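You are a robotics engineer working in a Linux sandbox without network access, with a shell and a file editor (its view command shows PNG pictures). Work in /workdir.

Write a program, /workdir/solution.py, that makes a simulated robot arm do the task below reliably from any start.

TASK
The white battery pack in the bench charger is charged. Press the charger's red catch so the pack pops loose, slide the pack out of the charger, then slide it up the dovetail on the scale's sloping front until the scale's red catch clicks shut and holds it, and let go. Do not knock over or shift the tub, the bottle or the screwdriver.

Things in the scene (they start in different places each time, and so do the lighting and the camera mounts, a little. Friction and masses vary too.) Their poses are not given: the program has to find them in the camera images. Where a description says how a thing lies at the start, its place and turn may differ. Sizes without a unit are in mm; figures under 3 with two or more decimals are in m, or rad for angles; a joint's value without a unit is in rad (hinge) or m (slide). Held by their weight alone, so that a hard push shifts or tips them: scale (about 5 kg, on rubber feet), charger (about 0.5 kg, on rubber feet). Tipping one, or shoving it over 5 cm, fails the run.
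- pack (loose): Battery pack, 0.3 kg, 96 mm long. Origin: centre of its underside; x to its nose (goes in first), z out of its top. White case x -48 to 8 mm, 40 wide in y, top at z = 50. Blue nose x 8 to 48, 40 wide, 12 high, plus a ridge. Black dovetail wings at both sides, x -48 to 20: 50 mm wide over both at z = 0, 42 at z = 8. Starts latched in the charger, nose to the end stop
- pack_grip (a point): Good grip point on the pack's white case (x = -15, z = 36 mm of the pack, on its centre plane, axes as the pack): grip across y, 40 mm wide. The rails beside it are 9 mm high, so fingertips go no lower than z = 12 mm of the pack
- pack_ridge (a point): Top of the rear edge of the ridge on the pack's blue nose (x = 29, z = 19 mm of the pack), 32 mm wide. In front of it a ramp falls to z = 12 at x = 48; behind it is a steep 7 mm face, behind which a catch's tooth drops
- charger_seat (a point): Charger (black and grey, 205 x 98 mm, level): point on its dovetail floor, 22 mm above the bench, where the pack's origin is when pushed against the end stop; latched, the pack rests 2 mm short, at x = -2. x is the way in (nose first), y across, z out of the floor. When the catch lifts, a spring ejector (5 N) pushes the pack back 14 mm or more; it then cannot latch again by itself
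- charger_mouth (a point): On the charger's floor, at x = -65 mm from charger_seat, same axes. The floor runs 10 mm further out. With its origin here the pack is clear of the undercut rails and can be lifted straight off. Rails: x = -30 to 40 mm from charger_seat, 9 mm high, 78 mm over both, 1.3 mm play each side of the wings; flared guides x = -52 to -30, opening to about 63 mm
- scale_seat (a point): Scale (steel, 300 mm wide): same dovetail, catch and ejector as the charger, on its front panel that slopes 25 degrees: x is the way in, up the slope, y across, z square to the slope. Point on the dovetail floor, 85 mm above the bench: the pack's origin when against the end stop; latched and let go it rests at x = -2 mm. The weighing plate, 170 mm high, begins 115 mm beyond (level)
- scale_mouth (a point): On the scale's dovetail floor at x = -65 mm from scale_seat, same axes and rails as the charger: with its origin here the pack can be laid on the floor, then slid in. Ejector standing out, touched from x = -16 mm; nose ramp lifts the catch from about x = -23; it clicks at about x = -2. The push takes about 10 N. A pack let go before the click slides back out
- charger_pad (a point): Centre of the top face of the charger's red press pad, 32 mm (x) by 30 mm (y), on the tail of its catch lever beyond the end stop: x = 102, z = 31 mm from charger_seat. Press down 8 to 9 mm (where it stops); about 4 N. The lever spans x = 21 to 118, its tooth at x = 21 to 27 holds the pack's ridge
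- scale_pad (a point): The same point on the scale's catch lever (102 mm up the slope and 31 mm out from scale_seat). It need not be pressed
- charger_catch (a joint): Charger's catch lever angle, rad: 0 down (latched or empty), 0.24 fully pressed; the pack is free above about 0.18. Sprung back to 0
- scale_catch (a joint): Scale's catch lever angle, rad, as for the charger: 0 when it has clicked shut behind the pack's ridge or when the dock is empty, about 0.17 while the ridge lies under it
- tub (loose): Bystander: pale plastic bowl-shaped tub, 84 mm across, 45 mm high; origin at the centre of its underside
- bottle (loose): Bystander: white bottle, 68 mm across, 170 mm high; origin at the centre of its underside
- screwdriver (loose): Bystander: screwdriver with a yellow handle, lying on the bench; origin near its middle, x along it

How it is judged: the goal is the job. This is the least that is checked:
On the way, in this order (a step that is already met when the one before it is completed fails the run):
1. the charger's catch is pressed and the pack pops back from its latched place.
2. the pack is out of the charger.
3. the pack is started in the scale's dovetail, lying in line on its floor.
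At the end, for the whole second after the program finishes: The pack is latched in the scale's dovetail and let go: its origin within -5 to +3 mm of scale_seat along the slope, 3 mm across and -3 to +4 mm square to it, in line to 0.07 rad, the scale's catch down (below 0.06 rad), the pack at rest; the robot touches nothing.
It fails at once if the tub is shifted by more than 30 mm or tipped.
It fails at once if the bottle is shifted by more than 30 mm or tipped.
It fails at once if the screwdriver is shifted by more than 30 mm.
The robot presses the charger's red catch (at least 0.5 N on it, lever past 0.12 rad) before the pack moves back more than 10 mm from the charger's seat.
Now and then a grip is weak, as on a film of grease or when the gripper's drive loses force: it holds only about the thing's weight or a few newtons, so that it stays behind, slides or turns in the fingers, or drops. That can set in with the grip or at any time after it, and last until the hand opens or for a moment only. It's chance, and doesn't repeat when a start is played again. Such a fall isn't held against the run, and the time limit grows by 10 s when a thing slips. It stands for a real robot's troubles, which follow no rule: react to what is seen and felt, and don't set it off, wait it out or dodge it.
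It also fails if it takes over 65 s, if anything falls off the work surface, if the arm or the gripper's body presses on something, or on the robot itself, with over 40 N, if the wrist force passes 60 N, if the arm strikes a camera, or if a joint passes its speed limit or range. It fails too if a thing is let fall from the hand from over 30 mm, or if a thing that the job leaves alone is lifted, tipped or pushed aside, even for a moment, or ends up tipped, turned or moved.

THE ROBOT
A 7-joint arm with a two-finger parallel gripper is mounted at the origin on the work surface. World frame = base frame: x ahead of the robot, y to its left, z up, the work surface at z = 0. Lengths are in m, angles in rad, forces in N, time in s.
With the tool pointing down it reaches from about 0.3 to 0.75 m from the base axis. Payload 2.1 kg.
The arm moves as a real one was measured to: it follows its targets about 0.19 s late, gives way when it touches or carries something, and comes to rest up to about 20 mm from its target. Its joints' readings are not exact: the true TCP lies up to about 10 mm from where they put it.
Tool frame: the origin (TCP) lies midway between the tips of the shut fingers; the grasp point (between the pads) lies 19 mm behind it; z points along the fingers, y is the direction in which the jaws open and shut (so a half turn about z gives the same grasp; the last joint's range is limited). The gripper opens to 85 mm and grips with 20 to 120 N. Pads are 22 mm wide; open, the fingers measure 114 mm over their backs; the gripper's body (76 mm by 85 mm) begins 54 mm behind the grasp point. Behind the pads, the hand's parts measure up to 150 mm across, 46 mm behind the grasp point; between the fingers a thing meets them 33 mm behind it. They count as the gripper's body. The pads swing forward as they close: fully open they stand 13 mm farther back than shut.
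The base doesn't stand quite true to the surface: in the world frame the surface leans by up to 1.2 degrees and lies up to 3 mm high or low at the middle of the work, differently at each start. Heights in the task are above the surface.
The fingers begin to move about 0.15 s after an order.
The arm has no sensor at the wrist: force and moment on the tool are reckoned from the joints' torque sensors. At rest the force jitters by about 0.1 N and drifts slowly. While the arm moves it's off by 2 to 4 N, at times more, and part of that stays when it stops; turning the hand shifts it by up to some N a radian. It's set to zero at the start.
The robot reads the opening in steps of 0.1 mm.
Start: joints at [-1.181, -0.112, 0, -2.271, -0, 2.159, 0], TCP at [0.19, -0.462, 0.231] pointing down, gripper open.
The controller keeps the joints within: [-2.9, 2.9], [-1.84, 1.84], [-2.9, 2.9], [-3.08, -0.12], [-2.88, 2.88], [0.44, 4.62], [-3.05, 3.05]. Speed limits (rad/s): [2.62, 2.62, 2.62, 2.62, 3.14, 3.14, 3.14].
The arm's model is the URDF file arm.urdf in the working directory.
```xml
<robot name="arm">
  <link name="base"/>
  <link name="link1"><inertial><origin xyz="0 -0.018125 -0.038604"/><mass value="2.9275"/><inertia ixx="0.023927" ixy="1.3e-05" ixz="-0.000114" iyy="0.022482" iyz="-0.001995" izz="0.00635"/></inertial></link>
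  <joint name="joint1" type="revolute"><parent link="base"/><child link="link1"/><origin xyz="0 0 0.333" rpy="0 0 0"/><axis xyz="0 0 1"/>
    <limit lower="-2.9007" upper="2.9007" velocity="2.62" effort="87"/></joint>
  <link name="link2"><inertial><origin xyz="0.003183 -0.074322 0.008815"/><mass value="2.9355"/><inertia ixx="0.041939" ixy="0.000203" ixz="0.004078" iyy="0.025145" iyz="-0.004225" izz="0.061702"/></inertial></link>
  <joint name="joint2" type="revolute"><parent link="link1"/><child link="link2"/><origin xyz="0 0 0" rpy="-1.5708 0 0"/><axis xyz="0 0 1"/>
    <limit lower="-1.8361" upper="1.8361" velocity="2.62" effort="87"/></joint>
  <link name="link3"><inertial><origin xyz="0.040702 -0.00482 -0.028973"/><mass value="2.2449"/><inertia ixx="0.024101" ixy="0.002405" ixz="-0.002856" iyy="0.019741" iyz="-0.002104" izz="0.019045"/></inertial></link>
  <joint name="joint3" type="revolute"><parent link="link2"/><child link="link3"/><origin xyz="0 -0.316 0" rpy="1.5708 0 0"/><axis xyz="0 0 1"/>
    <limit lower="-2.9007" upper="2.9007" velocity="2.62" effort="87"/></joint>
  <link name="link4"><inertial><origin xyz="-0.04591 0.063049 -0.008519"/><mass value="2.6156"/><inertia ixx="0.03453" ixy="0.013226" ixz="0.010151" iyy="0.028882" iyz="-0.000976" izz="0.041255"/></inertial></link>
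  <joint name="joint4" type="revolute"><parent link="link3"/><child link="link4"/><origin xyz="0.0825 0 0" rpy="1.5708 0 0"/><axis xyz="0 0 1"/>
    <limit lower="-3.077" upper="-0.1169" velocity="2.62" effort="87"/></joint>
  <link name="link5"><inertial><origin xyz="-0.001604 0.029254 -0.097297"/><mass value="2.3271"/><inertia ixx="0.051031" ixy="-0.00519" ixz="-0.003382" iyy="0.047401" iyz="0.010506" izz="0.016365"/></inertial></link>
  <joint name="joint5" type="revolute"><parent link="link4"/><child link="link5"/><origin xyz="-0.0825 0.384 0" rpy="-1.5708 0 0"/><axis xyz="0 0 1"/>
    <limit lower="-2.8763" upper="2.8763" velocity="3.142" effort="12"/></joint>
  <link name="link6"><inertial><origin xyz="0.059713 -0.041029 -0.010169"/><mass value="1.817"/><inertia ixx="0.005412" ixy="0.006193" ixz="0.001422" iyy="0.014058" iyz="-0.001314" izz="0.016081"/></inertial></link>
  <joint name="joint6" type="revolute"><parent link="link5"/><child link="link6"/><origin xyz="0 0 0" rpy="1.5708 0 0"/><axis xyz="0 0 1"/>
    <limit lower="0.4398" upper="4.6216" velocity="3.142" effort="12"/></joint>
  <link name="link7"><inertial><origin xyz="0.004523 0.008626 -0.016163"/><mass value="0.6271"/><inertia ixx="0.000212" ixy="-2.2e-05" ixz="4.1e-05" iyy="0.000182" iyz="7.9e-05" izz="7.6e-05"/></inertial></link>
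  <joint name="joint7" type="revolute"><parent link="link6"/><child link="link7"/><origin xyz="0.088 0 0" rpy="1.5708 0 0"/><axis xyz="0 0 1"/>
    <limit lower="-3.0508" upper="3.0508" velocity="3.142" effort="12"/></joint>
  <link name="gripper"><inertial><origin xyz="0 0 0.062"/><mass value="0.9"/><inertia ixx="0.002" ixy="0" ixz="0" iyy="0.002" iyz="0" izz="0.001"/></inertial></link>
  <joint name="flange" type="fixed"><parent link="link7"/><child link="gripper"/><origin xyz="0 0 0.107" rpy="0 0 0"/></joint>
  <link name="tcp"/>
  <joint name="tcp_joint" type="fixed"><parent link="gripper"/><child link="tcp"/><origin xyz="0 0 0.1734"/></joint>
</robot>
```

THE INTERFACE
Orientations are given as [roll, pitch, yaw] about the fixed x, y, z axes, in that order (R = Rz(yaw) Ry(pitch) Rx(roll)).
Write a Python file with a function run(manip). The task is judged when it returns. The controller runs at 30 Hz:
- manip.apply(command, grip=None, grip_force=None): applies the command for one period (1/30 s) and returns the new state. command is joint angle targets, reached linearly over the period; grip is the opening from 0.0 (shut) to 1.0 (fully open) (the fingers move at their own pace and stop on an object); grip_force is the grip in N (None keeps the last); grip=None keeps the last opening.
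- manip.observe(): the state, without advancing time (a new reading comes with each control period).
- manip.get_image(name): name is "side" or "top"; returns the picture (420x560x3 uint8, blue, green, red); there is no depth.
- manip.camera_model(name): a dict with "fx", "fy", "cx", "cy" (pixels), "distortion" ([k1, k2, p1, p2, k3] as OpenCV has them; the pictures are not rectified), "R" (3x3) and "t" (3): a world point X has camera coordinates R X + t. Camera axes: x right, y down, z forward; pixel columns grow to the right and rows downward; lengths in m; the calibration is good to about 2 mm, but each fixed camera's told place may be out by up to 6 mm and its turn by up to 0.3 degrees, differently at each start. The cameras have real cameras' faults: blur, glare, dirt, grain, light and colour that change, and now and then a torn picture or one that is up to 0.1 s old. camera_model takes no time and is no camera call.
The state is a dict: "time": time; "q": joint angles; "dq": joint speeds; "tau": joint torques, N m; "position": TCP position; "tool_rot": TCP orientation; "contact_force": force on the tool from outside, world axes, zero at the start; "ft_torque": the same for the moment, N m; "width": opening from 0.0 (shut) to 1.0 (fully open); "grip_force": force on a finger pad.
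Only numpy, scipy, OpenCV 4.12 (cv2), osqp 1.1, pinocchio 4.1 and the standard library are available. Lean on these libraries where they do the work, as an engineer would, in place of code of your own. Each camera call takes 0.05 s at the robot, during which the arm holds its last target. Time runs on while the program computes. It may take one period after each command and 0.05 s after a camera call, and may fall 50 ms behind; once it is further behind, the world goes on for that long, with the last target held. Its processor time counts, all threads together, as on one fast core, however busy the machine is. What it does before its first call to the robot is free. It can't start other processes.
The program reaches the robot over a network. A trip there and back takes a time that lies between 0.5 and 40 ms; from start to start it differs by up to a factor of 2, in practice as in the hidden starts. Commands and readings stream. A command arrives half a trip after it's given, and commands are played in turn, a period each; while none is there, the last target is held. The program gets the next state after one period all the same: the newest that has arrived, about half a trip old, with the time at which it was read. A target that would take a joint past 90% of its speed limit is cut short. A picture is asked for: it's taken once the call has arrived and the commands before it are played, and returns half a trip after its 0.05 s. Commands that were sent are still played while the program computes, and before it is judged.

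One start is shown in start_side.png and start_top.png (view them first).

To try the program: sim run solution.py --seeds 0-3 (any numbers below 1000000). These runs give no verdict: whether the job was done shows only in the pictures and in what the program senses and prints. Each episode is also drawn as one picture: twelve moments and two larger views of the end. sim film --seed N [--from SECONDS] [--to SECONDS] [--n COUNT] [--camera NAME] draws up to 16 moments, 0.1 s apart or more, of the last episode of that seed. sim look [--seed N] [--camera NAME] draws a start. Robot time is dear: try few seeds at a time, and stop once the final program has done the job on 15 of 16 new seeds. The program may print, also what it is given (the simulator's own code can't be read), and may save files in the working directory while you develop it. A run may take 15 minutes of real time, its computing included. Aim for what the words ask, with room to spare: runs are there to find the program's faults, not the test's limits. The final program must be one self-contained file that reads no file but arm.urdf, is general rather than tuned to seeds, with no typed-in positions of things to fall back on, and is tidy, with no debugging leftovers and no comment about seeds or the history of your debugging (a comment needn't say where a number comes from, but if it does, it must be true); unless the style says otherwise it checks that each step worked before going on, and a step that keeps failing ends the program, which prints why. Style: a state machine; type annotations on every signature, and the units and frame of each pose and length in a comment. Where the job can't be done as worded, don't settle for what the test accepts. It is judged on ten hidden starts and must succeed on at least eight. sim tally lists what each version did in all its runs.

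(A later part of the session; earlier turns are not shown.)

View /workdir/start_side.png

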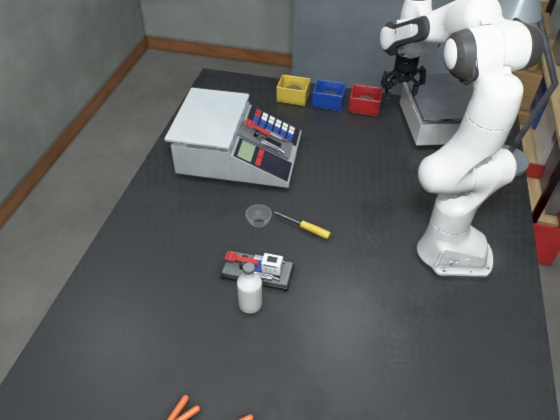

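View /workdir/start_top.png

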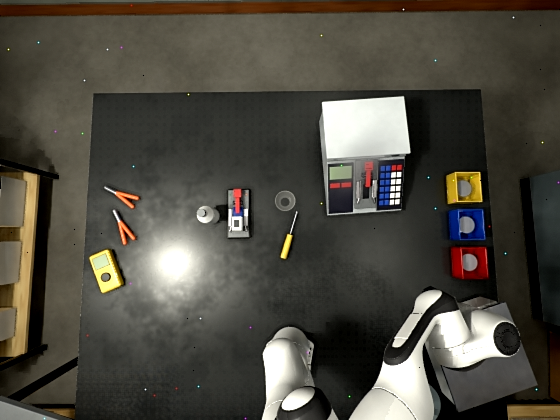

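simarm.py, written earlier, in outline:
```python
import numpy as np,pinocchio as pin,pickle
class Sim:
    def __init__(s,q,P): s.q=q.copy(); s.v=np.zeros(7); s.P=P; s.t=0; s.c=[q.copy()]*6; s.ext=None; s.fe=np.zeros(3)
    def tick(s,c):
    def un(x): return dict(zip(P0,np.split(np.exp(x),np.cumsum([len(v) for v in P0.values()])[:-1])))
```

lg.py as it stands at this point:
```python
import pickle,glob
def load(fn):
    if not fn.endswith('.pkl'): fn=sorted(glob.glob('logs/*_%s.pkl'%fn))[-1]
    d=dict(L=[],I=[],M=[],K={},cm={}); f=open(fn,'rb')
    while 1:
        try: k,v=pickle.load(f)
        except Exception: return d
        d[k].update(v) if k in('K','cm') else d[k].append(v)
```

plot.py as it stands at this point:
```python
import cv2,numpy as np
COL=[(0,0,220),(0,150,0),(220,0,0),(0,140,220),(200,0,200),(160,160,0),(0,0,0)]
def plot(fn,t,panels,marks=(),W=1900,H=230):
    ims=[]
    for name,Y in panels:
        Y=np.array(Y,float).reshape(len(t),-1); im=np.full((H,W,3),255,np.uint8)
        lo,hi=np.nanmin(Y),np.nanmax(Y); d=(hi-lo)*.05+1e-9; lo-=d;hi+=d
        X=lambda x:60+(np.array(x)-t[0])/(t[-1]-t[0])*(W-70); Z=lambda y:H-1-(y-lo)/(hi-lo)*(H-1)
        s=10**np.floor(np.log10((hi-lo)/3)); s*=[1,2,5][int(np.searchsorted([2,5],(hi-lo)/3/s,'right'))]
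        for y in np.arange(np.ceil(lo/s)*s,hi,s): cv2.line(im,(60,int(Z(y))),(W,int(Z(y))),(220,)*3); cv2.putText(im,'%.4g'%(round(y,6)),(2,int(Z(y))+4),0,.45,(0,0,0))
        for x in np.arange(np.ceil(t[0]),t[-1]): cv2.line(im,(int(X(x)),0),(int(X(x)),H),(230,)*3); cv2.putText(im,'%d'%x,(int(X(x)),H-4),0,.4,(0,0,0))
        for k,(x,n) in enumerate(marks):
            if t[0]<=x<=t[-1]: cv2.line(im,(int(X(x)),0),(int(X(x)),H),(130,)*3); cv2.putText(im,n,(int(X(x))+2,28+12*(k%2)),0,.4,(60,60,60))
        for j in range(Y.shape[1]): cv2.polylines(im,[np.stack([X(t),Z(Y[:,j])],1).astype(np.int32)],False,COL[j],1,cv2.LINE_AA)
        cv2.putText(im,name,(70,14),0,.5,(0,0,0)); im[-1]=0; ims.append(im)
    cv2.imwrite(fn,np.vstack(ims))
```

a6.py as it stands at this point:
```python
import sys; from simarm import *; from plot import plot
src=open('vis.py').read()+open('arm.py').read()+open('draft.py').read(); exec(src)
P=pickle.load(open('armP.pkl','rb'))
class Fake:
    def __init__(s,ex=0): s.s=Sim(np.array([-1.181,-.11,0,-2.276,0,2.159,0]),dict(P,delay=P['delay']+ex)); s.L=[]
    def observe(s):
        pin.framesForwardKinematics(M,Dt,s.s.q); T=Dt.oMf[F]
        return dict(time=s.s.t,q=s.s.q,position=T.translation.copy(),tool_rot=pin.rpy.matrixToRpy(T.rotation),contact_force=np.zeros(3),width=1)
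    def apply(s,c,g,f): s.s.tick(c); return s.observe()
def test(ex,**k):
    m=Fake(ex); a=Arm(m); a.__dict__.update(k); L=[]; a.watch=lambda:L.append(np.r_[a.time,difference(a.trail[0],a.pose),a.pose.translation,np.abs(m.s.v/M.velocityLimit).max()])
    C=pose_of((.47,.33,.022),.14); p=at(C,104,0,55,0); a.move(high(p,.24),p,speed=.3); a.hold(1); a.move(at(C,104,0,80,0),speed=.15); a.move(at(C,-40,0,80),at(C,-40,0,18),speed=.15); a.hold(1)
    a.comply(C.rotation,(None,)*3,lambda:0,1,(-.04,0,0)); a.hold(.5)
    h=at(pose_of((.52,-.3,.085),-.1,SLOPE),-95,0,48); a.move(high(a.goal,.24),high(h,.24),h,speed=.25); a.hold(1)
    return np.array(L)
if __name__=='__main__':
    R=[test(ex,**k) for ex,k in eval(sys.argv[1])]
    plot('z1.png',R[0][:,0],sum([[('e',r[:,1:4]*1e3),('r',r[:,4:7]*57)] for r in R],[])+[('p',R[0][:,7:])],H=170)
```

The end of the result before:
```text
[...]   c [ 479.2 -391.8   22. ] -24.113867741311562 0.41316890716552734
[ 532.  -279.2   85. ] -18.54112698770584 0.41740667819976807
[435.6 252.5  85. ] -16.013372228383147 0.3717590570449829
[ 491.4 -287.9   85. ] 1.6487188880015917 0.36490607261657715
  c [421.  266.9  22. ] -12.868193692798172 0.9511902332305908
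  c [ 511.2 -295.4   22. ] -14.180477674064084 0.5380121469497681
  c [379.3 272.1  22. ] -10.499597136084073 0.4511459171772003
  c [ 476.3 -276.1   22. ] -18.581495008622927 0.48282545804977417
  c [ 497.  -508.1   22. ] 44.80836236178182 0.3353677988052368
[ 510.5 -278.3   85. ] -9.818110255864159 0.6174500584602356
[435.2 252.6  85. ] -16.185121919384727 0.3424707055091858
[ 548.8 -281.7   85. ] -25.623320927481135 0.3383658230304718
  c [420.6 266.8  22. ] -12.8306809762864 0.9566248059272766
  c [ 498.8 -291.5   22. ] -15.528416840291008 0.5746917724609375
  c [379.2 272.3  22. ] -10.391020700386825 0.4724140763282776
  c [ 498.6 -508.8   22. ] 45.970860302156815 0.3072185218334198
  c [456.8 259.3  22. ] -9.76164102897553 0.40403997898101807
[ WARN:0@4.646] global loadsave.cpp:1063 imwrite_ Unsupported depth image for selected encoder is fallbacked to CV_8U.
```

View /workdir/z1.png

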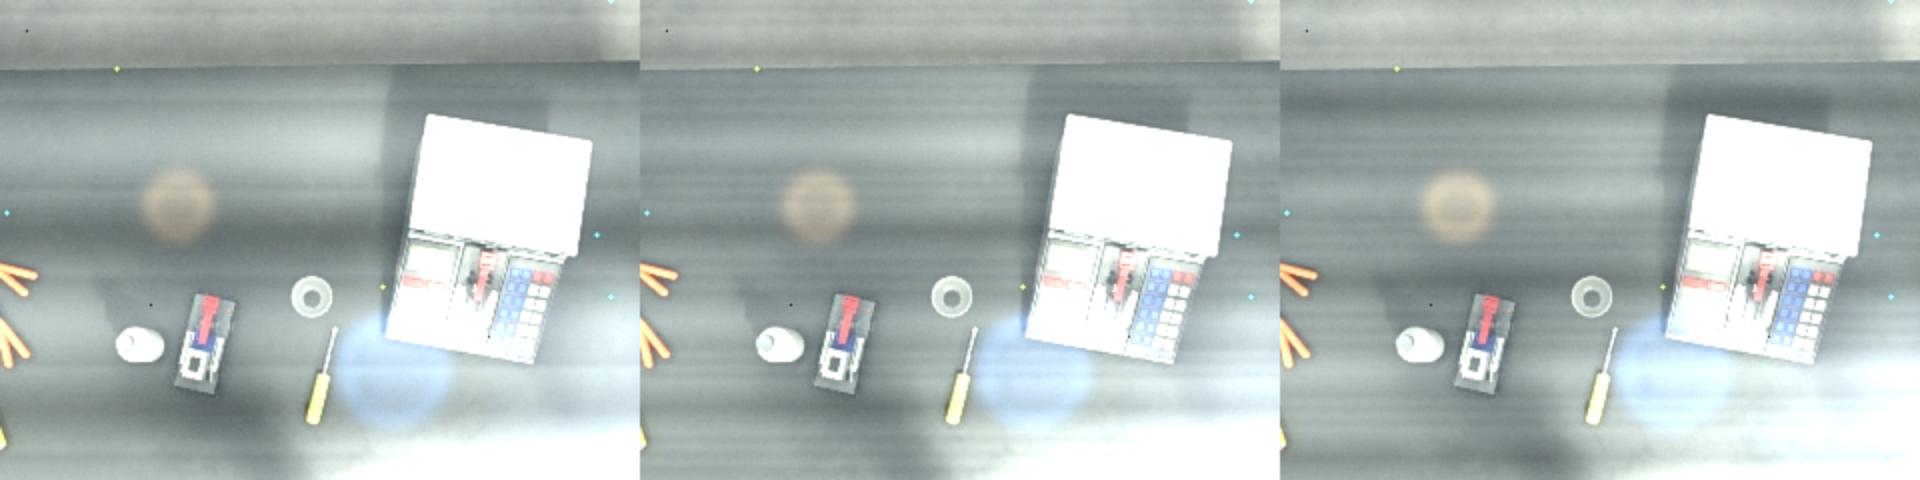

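```bash
cd /workdir; export OMP_NUM_THREADS=1 OPENBLAS_NUM_THREADS=1; cat > refit.py <<'E'
from simarm import *; import lg,sys
from multiprocessing import Pool
from scipy.optimize import least_squares
np.set_printoptions(precision=3,suppress=True,linewidth=200)
P1=pickle.load(open('armP.pkl','rb')); P1['f0']=np.ones(7)
def segs(n):
    d=lg.load(n); M={}
    for t,k in d['M']: M.setdefault(k,t)
    L=d['L']; out=[]
    for a,b,m in((0,M['grasp']-4.2,0),(M['grasp']-1.9,M['grasp']+1.2,0),(M['carry'],M['lay']+1.8,.3)):
        S=[l for l in L if a<l['time']<b]; C=[];Q=[]
        for p,l in zip(S,S[1:]):
            for _ in range(round((l['time']-p['time'])*30)-1): C.append(p['cmd']); Q.append(np.full(7,np.nan))
            C.append(l['cmd']); Q.append(l['q'])
        out.append((S[0],np.array(C),np.array(Q),m))
    return out
names=['508','615','771','679','569','115']; G={n:segs(n) for n in names}; del P1['f0']
x0=np.log(np.concatenate(list(P1.values())))
def un(x): return dict(zip(P1,np.split(np.exp(x),np.cumsum([len(v) for v in P1.values()])[:-1])))
def res(x,ns):
    P=un(x); r=[]
    for n in ns:
        for s0,C,Q,m in G[n]:
            s=Sim(s0['q'],dict(P,m=P['m']+m)); s.c=[s0['cmd']]*6; s.v=s0['dq'].copy(); r.append(np.nan_to_num(np.array([s.tick(c) for c in C])-Q).ravel())
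    return np.r_[np.concatenate(r),(x-x0)*.02]
def fit(ns):
    r=least_squares(lambda y:res(y-10,ns),x0+10,diff_step=2e-3,max_nfev=7,loss='soft_l1',f_scale=.003); return res(x0,ns).std(),r.fun.std(),un(r.x-10)
R=Pool(4).map(fit,[[n] for n in names]+[names[:3],names[3:]])
for r in R: print(*r)
pickle.dump({k:(R[-1][2][k]+R[-2][2][k])/2 for k in P1},open('armP2.pkl','wb')); pickle.dump([r[2] for r in R],open('armPs.pkl','wb'))
E
time python3 refit.py
```

```text
multiprocessing.pool.RemoteTraceback: 
"""
Traceback (most recent call last):
  File "/workdir/refit.py", line 27, in fit
    r=least_squares(lambda y:res(y-10,ns),x0+10,diff_step=2e-3,max_nfev=7,loss='soft_l1',f_scale=.003); return res(x0,ns).std(),r.fun.std(),un(r.x-10)
  File "/workdir/refit.py", line 27, in <lambda>
    r=least_squares(lambda y:res(y-10,ns),x0+10,diff_step=2e-3,max_nfev=7,loss='soft_l1',f_scale=.003); return res(x0,ns).std(),r.fun.std(),un(r.x-10)
                             ~~~^^^^^^^^^
  File "/workdir/refit.py", line 24, in res
    s=Sim(s0['q'],dict(P,m=P['m']+m)); s.c=[s0['cmd']]*6; s.v=s0['dq'].copy(); r.append(np.nan_to_num(np.array([s.tick(c) for c in C])-Q).ravel())
                                                                                                                ~~~~~~^^^
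  File "/workdir/simarm.py", line 12, in tick
    u=4+(i+1)/n-P['delay'][0]*30; k=min(int(u),4); c=s.c[k]+(s.c[k+1]-s.c[k])*(u-k)
                                                     ~~~^^^
IndexError: list index out of range
"""

The above exception was the direct cause of the following exception:

Traceback (most recent call last):
  File "/workdir/refit.py", line 28, in <module>
    R=Pool(4).map(fit,[[n] for n in names]+[names[:3],names[3:]])
IndexError: list index out of range

real	0m52.638s
user	2m22.700s
sys	0m0.232s
```

```bash
cd /workdir; export OMP_NUM_THREADS=1 OPENBLAS_NUM_THREADS=1; sed -i "s/x0+10,diff_step=2e-3,max_nfev=7,loss='soft_l1',f_scale=.003)/x0+10,diff_step=2e-3,max_nfev=9,bounds=(x0+9.1,x0+10.9))/; s/\[\[n\] for n in names\]+\[names\[:3\],names\[3:\]\])/[names[:3],names[3:]]+[[n] for n in names[:4]],1)/; s/R\[-1\]/R[0]/; s/R\[-2\]/R[1]/" refit.py; time python3 refit.py 2>&1 | sed 's/array//g'
```

```text
0.013434497517649245 0.002767991774702127 {'Kq': ([42.091, 32.471, 52.85 , 17.684, 36.881, 31.47 ,  9.275]), 'Dq': ([6.311, 8.785, 7.417, 5.335, 4.081, 3.828, 1.35 ]), 'Kx': ([448.438,  24.143]), 'Dx': ([50.503,  3.721]), 'f': ([0.844, 0.953, 0.774, 0.753, 0.942, 0.795, 0.428]), 'arm': ([0.343, 0.174]), 'm': ([0.457]), 'delay': ([0.066])}
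0.014462046222729915 0.0028644905169483933 {'Kq': ([46.207, 34.559, 64.257, 22.497, 36.929, 30.714,  9.333]), 'Dq': ([6.889, 8.554, 8.468, 6.701, 4.076, 3.813, 1.349]), 'Kx': ([414.591,  22.465]), 'Dx': ([45.546,  3.593]), 'f': ([0.96 , 1.072, 0.955, 0.754, 0.919, 0.784, 0.421]), 'arm': ([0.373, 0.174]), 'm': ([0.402]), 'delay': ([0.066])}
0.013007765470008273 0.0024162002593965393 {'Kq': ([39.017, 31.664, 50.109, 18.509, 36.927, 27.829,  9.334]), 'Dq': ([5.605, 8.547, 6.579, 5.012, 4.007, 3.33 , 1.325]), 'Kx': ([417.328,  22.513]), 'Dx': ([48.369,  3.588]), 'f': ([0.829, 0.965, 0.767, 0.768, 0.902, 0.734, 0.412]), 'arm': ([0.311, 0.174]), 'm': ([0.446]), 'delay': ([0.062])}
0.013446756158643127 0.0023112511854897068 {'Kq': ([40.481, 33.33 , 46.004, 18.433, 36.925, 31.387,  9.302]), 'Dq': ([5.911, 8.159, 6.317, 5.32 , 4.322, 3.87 , 1.349]), 'Kx': ([422.934,  21.348]), 'Dx': ([48.761,  3.389]), 'f': ([0.779, 1.077, 0.697, 0.74 , 0.848, 0.794, 0.388]), 'arm': ([0.339, 0.174]), 'm': ([0.443]), 'delay': ([0.063])}
0.013674991278651051 0.00274257623692862 {'Kq': ([41.663, 33.251, 58.083, 18.184, 36.789, 31.536,  9.325]), 'Dq': ([6.387, 8.672, 8.124, 5.513, 3.879, 3.787, 1.348]), 'Kx': ([455.406,  23.005]), 'Dx': ([49.506,  3.469]), 'f': ([0.873, 1.029, 0.808, 0.79 , 1.058, 0.77 , 0.468]), 'arm': ([0.328, 0.174]), 'm': ([0.442]), 'delay': ([0.072])}
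0.015618164479224943 0.0028992881665375644 {'Kq': ([42.847, 30.075, 63.365, 19.647, 36.887, 31.2  ,  9.322]), 'Dq': ([6.494, 8.074, 8.679, 5.727, 4.044, 3.689, 1.35 ]), 'Kx': ([474.829,  24.747]), 'Dx': ([52.561,  3.815]), 'f': ([0.961, 0.961, 0.93 , 0.863, 1.009, 0.825, 0.466]), 'arm': ([0.361, 0.174]), 'm': ([0.427]), 'delay': ([0.063])}

real	1m20.638s
user	4m20.002s
sys	0m0.293s
```

```bash
cd /workdir; export OMP_NUM_THREADS=1 OPENBLAS_NUM_THREADS=1; cp armP2.pkl armP.pkl; sed -i "s/+\[\[n\] for n in names\[:4\]\]//" refit.py; python3 refit.py 2>&1 | sed 's/array//g'; cp armP2.pkl armP.pkl; python3 -c "
import pickle,numpy as np; np.set_printoptions(precision=3,suppress=True); print(pickle.load(open('armP.pkl','rb')))"; sed -n '/^class Arm/,$p' arm.py
```

```text
0.0027619220029004524 0.0021239364656687335 {'Kq': ([41.522, 34.92 , 52.76 , 22.312, 40.454, 27.181, 10.067]), 'Dq': ([5.468, 8.756, 6.378, 5.786, 3.867, 2.774, 1.385]), 'Kx': ([432.785,  20.858]), 'Dx': ([40.084,  2.775]), 'f': ([0.849, 1.023, 0.796, 0.793, 0.991, 0.708, 0.39 ]), 'arm': ([0.21 , 0.071]), 'm': ([0.45]), 'delay': ([0.085])}
0.0028616521523716063 0.0021066680750476308 {'Kq': ([43.701, 36.604, 58.761, 23.992, 42.008, 28.434, 10.865]), 'Dq': ([5.605, 8.177, 6.514, 6.45 , 3.981, 2.873, 1.367]), 'Kx': ([403.772,  19.353]), 'Dx': ([35.689,  2.668]), 'f': ([0.913, 1.139, 0.901, 0.757, 0.992, 0.727, 0.417]), 'arm': ([0.184, 0.071]), 'm': ([0.399]), 'delay': ([0.088])}
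{'Kq': array([42.611, 35.762, 55.761, 23.152, 41.231, 27.807, 10.466]), 'Dq': array([5.537, 8.467, 6.446, 6.118, 3.924, 2.823, 1.376]), 'Kx': array([418.279,  20.106]), 'Dx': array([37.887,  2.722]), 'f': array([0.881, 1.081, 0.848, 0.775, 0.992, 0.718, 0.404]), 'arm': array([0.197, 0.071]), 'm': array([0.425]), 'delay': array([0.087])}
class Arm:
    """Cartesian servo around the soft joint controller. Poses are of the TCP as the joints read it (world frame, m)."""

    # The joint controller and the drives, as fitted to logged moves; used for feedforward only.
    JOINT_STIFFNESS = np.diag([32.0, 35.0, 38.0, 19.0, 16.0, 24.0, 5.0])  # N m/rad
    JOINT_DAMPING = np.diag([5.2, 6.0, 4.1, 5.5, 2.5, 1.9, 0.6])          # N m s/rad
    HAND_STIFFNESS = np.diag([380.0] * 3 + [15.5] * 3)                    # at the flange, N/m and N m/rad
    HAND_DAMPING = np.diag([46.0] * 3 + [2.4] * 3)                        # N s/m and N m s/rad
    FRICTION = np.array([0.6, 1.0, 0.6, 0.65, 0.55, 0.65, 0.3])           # N m
    ROTOR_INERTIA = np.diag([0.32] * 4 + [0.3] * 3)                       # kg m^2

    GAIN = 0.4           # share of the pose error that is added to the target
    RESET = 3.5          # 1/s, integral gain: takes out sag and what is left of friction
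    TRIM_LIMIT = np.array([0.03] * 3 + [0.1] * 3)  # m and rad
    SPRING = 550.0       # N/m, on axes that follow force
    YIELD = 0.006        # m/s per N, on axes that follow force
    WRIST = 0.28         # m from the TCP back to the point that the moment is reported about
    BUMP = 32.0          # N, a change of force that ends a free move

    def __init__(self, manip: Any) -> None:
        self.manip = manip
        self.model = pin.buildModelFromUrdf("arm.urdf")
        self.data = self.model.createData()
        self.tcp = self.model.getFrameId("tcp")
        self.state = manip.observe()
        self.flange = self.model.getFrameId("gripper")
        self.joints = np.array(self.state["q"])       # rad, at the goal
        self.rates = np.zeros(7)                      # rad/s, of the goal
        self.load = np.zeros(3)                       # N, world axes, exerted on axes that follow force
        self.goal = self.pose
        self.trail = deque([self.goal] * 4, 4)        # recent goals; a reading answers the oldest
        self.trim = np.zeros(6)                       # m and rad, world axes
        self.bias = np.zeros(6)                       # N and N m, world axes
        self.history: deque[dict] = deque([self.state], 8)
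        self.opening = FULL_OPENING                   # m, ordered
        self.drive = np.zeros(3)                      # m/s, world axes: smoothed pace while following force
        self.last_full = self.goal                    # where something was last between the fingers

    @property
    def pose(self) -> Pose:
        """TCP, world frame, m."""
        return Pose(pin.rpy.rpyToMatrix(*self.state["tool_rot"]), np.array(self.state["position"]))

    @property
    def force(self) -> Array:
        """Force on the tool since the last tare, world axes, N."""
        return (self._wrench(2) - self.bias)[:3]

    @property
    def moment(self) -> Array:
        """Moment about the TCP since the last tare, world axes, N m."""
        force, moment = np.split(self._wrench(2) - self.bias, 2)
        return moment - np.cross(self.WRIST * self.pose.rotation[:, 2], force)

    @property
    def velocity(self) -> Array:
        """Recent mean velocity of the TCP, world axes, m/s."""
        old = self.history[0]
        return (self.state["position"] - old["position"]) / max(self.state["time"] - old["time"], DT)

    @property
    def width(self) -> float:
        """Opening of the fingers, m."""
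        return self.state["width"] * FULL_OPENING

    @property
    def pad_force(self) -> float:
        """Force on a finger pad, N."""
        return self.state["grip_force"]

    def tare(self) -> None:
        """Take the present force as zero."""
        self.bias = self._wrench(4)

    def _wrench(self, count: int) -> Array:
        """Mean of the last `count` readings of force (N) and moment (N m), world axes."""
        return np.mean([np.r_[s["contact_force"], s["ft_torque"]] for s in list(self.history)[-count:]], 0)

    def _jacobian(self, q: Array, frame: int) -> Array:
        """Jacobian of a frame at joint angles `q` (rad), world axes."""
        return pin.computeFrameJacobian(self.model, self.data, q, frame, pin.LOCAL_WORLD_ALIGNED)

    def _solve(self, pose: Pose, ease: float) -> Array:
        """Joint angles (rad) for `pose` (world frame, m) near the present ones, untwisting elbow and wrist by `ease`."""
        q = self.joints - ease * self.joints * np.array([0, 0, 1, 0, 1, 0, 0])
        for _ in range(3):
            jacobian = self._jacobian(q, self.tcp)
            q = q + damped_inverse(jacobian) @ difference(pose, pin.updateFramePlacement(self.model, self.data, self.tcp))
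        return q

    def step(self, goal: Pose, soft: Array | None = None, creep: Array | None = None) -> None:
        """One period towards `goal` (world frame, m).

        Along the directions that the projector `soft` keeps, the goal follows the arm instead, and the arm
        is drawn by a spring whose far end moves at `creep` (m/s, world axes).
        """
        joints = self._solve(goal, ease=min(0.03, 2.0 * np.linalg.norm(difference(goal, self.goal))))
        rates = (joints - self.joints) / DT
        error = difference(displaced(self.trail[0], 0.5 * difference(self.trail[1], self.trail[0])), self.pose)
        pace = np.linalg.norm(self.goal.translation - self.trail[0].translation) / (3 * DT)
        error /= 1.0 + (pace / 0.15) ** 2  # at speed, most of it is only the readings' uncertain age
        travel = self.pose.translation - self.goal.translation
        self.joints, self.goal = joints, goal
        if soft is None:
            self.load *= 0.8
            self.drive = np.zeros(3)
        else:
            self.goal = Pose(goal.rotation, goal.translation + soft @ (self.pose.translation - goal.translation))
            self.joints = self._solve(self.goal, ease=0.0)
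            self.load += self.SPRING * (creep * DT - soft @ travel)
            error[:3] -= soft @ error[:3]
        self.trail.append(self.goal)
        self.trim = np.clip(self.trim + self.RESET * DT * error, -self.TRIM_LIMIT, self.TRIM_LIMIT)

        tool, flange = self._jacobian(self.joints, self.tcp), self._jacobian(self.joints, self.flange)
        inertia = pin.crba(self.model, self.data, self.joints) + self.ROTOR_INERTIA
        torque = (inertia @ (rates - self.rates) / DT + self.FRICTION * np.tanh(rates / 0.02) + tool[:3].T @ self.load
                  + (self.JOINT_DAMPING + flange.T @ self.HAND_DAMPING @ flange) @ rates)
        self.rates = rates
        target = (self.joints - rates * DT + damped_inverse(tool) @ (self.GAIN * error + self.trim)
                  + np.linalg.solve(self.JOINT_STIFFNESS + flange.T @ self.HAND_STIFFNESS @ flange, torque))
        target = np.clip(target, self.model.lowerPositionLimit + 0.03, self.model.upperPositionLimit - 0.03)
        self.state = self.manip.apply(target, self.opening / FULL_OPENING, GRIP_FORCE)
        self.history.append(self.state)
        if self.width > 0.03:
            self.last_full = self.pose

    def hold(self, seconds: float) -> None:
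        """Stay at the goal."""
        for _ in range(round(seconds / DT)):
            self.step(self.goal)

    def settle(self, tolerance: float = 0.001, seconds: float = 0.8) -> None:
        """Stay until the TCP rests within `tolerance` (m) of the goal, for `seconds` at most."""
        for _ in range(round(seconds / DT)):
            self.step(self.goal)
            error = difference(self.goal, self.pose)
            if (np.linalg.norm(error[:3]) < tolerance and np.linalg.norm(error[3:]) < 8 * tolerance
                    and np.linalg.norm(self.velocity) < 8 * tolerance):
                return

    def move(self, *poses: Pose, speed: float = 0.3, overlap: float = 0.3) -> None:
        """Go through `poses` (world frame, m) at a mean `speed` (m/s), rounding the corners for `overlap` (s)."""
        start, force = self.goal, self.force
        legs = [difference(b, a) for a, b in zip((start, *poses), poses)]
        spans = np.array([max(np.linalg.norm(leg[:3]) / speed, np.sqrt(np.linalg.norm(leg[:3]) * 1.8 / speed),
                              np.linalg.norm(leg[3:]) / 0.7, overlap + 0.1) for leg in legs])
        begins = np.r_[0.0, np.cumsum(spans - overlap)[:-1]]
        for tick in range(1, int((begins[-1] + spans[-1]) / DT) + 2):
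            goal = start
            for leg, u in zip(legs, np.clip((tick * DT - begins) / spans, 0.0, 1.0)):
                goal = displaced(goal, leg * u ** 3 * (10 - 15 * u + 6 * u * u))
            self.step(goal)
            if np.linalg.norm(self.force - force) > self.BUMP:
                self.manip.apply(self.state["q"])
                raise Fault("the arm ran into something")

    def comply(self, axes: Array, push: Push, until: Callable[[], bool], seconds: float,
               velocity: Any = (0.0, 0.0, 0.0), speed: float = 0.03) -> bool:
        """Follow force on some of the `axes` (columns, world frame) until `until` holds; False on running out of time.

        `push` is the force (N) to exert along each axis, sought at up to `speed` (m/s); where it is None the
        axis moves at `velocity` (m/s).
        """
        chosen = np.array([p is not None for p in push])
        wanted = np.array([p or 0.0 for p in push])
        soft = axes[:, chosen] @ axes[:, chosen].T
        for _ in range(round(seconds / DT)):
            excess = axes.T @ self.force + wanted
            excess -= np.where(wanted == 0.0, np.clip(excess, -1.0, 1.0), 0.0)
            creep = np.clip(self.YIELD * excess, -speed, speed) * chosen
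            pace = np.array(velocity) + np.where(np.abs(creep) >= speed, creep, 0.0)
            self.drive += 0.2 * (axes @ pace - self.drive)
            self.step(Pose(self.goal.rotation, self.goal.translation + self.drive * DT), soft, axes @ creep)
            if until():
                return True
        return False


def damped_inverse(jacobian: Array) -> Array:
    """Least-squares inverse that stays bounded near a singularity."""
    return np.linalg.solve(jacobian @ jacobian.T + 2e-4 * np.eye(6), jacobian).T
```

```bash
cd /workdir; export OMP_NUM_THREADS=1 OPENBLAS_NUM_THREADS=1; python3 - <<'E'
s=open('arm.py').read()
a=s.index('    JOINT_STIFFNESS ='); b=s.index('    GAIN =')
s=s[:a]+'''    JOINT_STIFFNESS = np.diag([42.0, 35.0, 55.0, 23.0, 41.0, 28.0, 10.5])  # N m/rad
    JOINT_DAMPING = np.diag([5.5, 8.4, 6.4, 6.1, 3.9, 2.8, 1.4])           # N m s/rad
    HAND_STIFFNESS = np.diag([418.0] * 3 + [20.0] * 3)                     # at the flange, N/m and N m/rad
    HAND_DAMPING = np.diag([38.0] * 3 + [2.7] * 3)                         # N s/m and N m s/rad
    FRICTION = np.array([0.85, 1.05, 0.8, 0.75, 0.95, 0.7, 0.38])          # N m
    ROTOR_INERTIA = np.diag([0.2] * 4 + [0.07] * 3)                        # kg m^2

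    CREEP = 0.008        # rad/s, the joint rate from which friction is made up for in full
    NUDGE = 1.5          # 1/s, how fast a pose error counts as a rate in that
'''+s[b:]
s=s.replace("deque([self.goal] * 4, 4) ","deque([self.goal] * 5, 5) ").replace("/ (3 * DT)","/ (4 * DT)")
s=s.replace("""        torque = (inertia @ (rates - self.rates) / DT + self.FRICTION * np.tanh(rates / 0.02) + tool[:3].T @ self.load
""","""        to_joints = damped_inverse(tool)
        friction = self.FRICTION * np.tanh((rates + self.NUDGE * to_joints @ error) / self.CREEP)
        torque = (inertia @ (rates - self.rates) / DT + friction + tool[:3].T @ self.load
""").replace("rates * DT + damped_inverse(tool) @","rates * DT + to_joints @")
open('arm.py','w').write(s)
E
cat > a6.py <<'E'
import sys; from simarm import *; from plot import plot
exec(open('vis.py').read()+open('arm.py').read()+open('job.py').read())
def at(f,x,y,z,c=.3): return f*pose_of(np.array([x,y,z])*MM,0,-c)*DOWN
P=pickle.load(open('armP.pkl','rb'))
class Fake:
    def __init__(s,ex,ff): s.s=Sim(np.array([-1.181,-.11,0,-2.276,0,2.159,0]),dict(P,delay=P['delay']+ex,f=P['f']*ff)); s.cb=None
    def observe(s):
        pin.framesForwardKinematics(M,Dt,s.s.q); T=Dt.oMf[F]
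        return dict(time=s.s.t,q=s.s.q,position=T.translation.copy(),tool_rot=pin.rpy.matrixToRpy(T.rotation),contact_force=np.zeros(3),ft_torque=np.zeros(3),width=1)
    def apply(s,c,g,f): s.s.tick(c); s.cb(); return s.observe()
def test(x):
    ex,ff,k=x; m=Fake(ex,ff); a=Arm(m); a.__dict__.update(k); L=[]; m.cb=lambda:L.append(np.r_[m.s.t,difference(a.trail[0],a.pose)]); T=[]
    def st(*x): t=m.s.t; a.settle(*x); T.append(m.s.t-t)
    C=pose_of((.47,.33,.022),.14); p=at(C,104,0,55,0); a.move(at_height(p,.24),p,speed=.33); st(.002); a.move(at(C,104,0,90,0),speed=.2); a.move(at(C,-60,0,90),speed=.2); a.move(at(C,-60,0,50)); st(.002)
    a.comply(C.rotation,(None,)*3,lambda:0,1,(0,0,-.035)); st(.002); a.comply(C.rotation,(None,)*3,lambda:0,1,(-.035,0,0)); a.hold(.25); a.move(displaced(a.goal,np.r_[0,0,.05,0,0,0]),speed=.1)
    S=pose_of((.52,-.3,.085),-.1,SLOPE); a.move(at(pose_of((.35,-.3,.07)),0,0,18),at(S,-170,0,66),speed=.2); st(.002); a.move(at(S,-126,0,42),speed=.15); st(.002); a.comply(S.rotation,(None,)*3,lambda:0,1.2,(0,0,-.018)); a.hold(.4); a.move(at(S,-122,4,23)); st(); a.comply(S.rotation,(None,)*3,lambda:0,2,(.03,0,0)); a.hold(1.5)
    L=np.array(L); return L,np.round(T,1),np.abs(L[-105:,2]).max()*1e3,np.sqrt((L[100:,1:4]**2).mean())*1e3
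from multiprocessing import Pool
K=eval(sys.argv[1]); X=[(ex,ff,k) for k in K for ex,ff in((0,1),(.02,.85),(-.02,1.15))]; R=Pool(4).map(test,X)
for x,r in zip(X,R): print(x,r[1],'%.1f %.2f'%r[2:])
n=min(len(r[0]) for r in R); plot('z1.png',R[0][0][:n,0],[(str(x),r[0][:n,1:4].clip(-.005,.005)*1e3) for x,r in zip(X,R)],H=130)
E
python3 a6.py "[dict(NUDGE=0,CREEP=.02),dict(NUDGE=0),dict(NUDGE=1.5),dict(NUDGE=1.5,RESET=2.),dict(NUDGE=3,RESET=2.,GAIN=.2)]"
```

View /workdir/z1.png

```text
(0, 1, {'NUDGE': 0, 'CREEP': 0.02}) [0.2 0.7 0.3 0.5 0.3 0.3] 0.9 1.84
(0.02, 0.85, {'NUDGE': 0, 'CREEP': 0.02}) [0.7 0.2 0.3 0.5 0.2 0.4] 0.6 2.09
(-0.02, 1.15, {'NUDGE': 0, 'CREEP': 0.02}) [0.5 0.7 0.2 0.5 0.4 0.3] 1.3 1.90
(0, 1, {'NUDGE': 0}) [0.2 0.7 0.3 0.5 0.2 0.5] 1.1 1.77
(0.02, 0.85, {'NUDGE': 0}) [0.7 0.2 0.3 0.5 0.2 0.2] 0.5 2.07
(-0.02, 1.15, {'NUDGE': 0}) [0.5 0.7 0.2 0.5 0.4 0.4] 0.9 1.81
(0, 1, {'NUDGE': 1.5}) [0.3 0.3 0.3 0.5 0.2 0.2] 0.7 1.67
(0.02, 0.85, {'NUDGE': 1.5}) [0.5 0.2 0.3 0.5 0.2 0.2] 0.4 2.06
(-0.02, 1.15, {'NUDGE': 1.5}) [0.3 0.5 0.2 0.6 0.2 0.3] 0.6 1.58
(0, 1, {'NUDGE': 1.5, 'RESET': 2.0}) [0.2 0.3 0.3 0.2 0.2 0.2] 0.5 1.71
(0.02, 0.85, {'NUDGE': 1.5, 'RESET': 2.0}) [0.5 0.2 0.3 0.5 0.2 0.2] 0.3 2.25
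(-0.02, 1.15, {'NUDGE': 1.5, 'RESET': 2.0}) [0.2 0.3 0.2 0.2 0.3 0.3] 0.6 1.47
(0, 1, {'NUDGE': 3, 'RESET': 2.0, 'GAIN': 0.2}) [0.2 0.2 0.3 0.2 0.2 0.2] 0.5 1.73
(0.02, 0.85, {'NUDGE': 3, 'RESET': 2.0, 'GAIN': 0.2}) [0.6 0.2 0.3 0.2 0.2 0.2] 0.2 2.30
(-0.02, 1.15, {'NUDGE': 3, 'RESET': 2.0, 'GAIN': 0.2}) [0.2 0.3 0.2 0.3 0.3 0.3] 0.6 1.48
```

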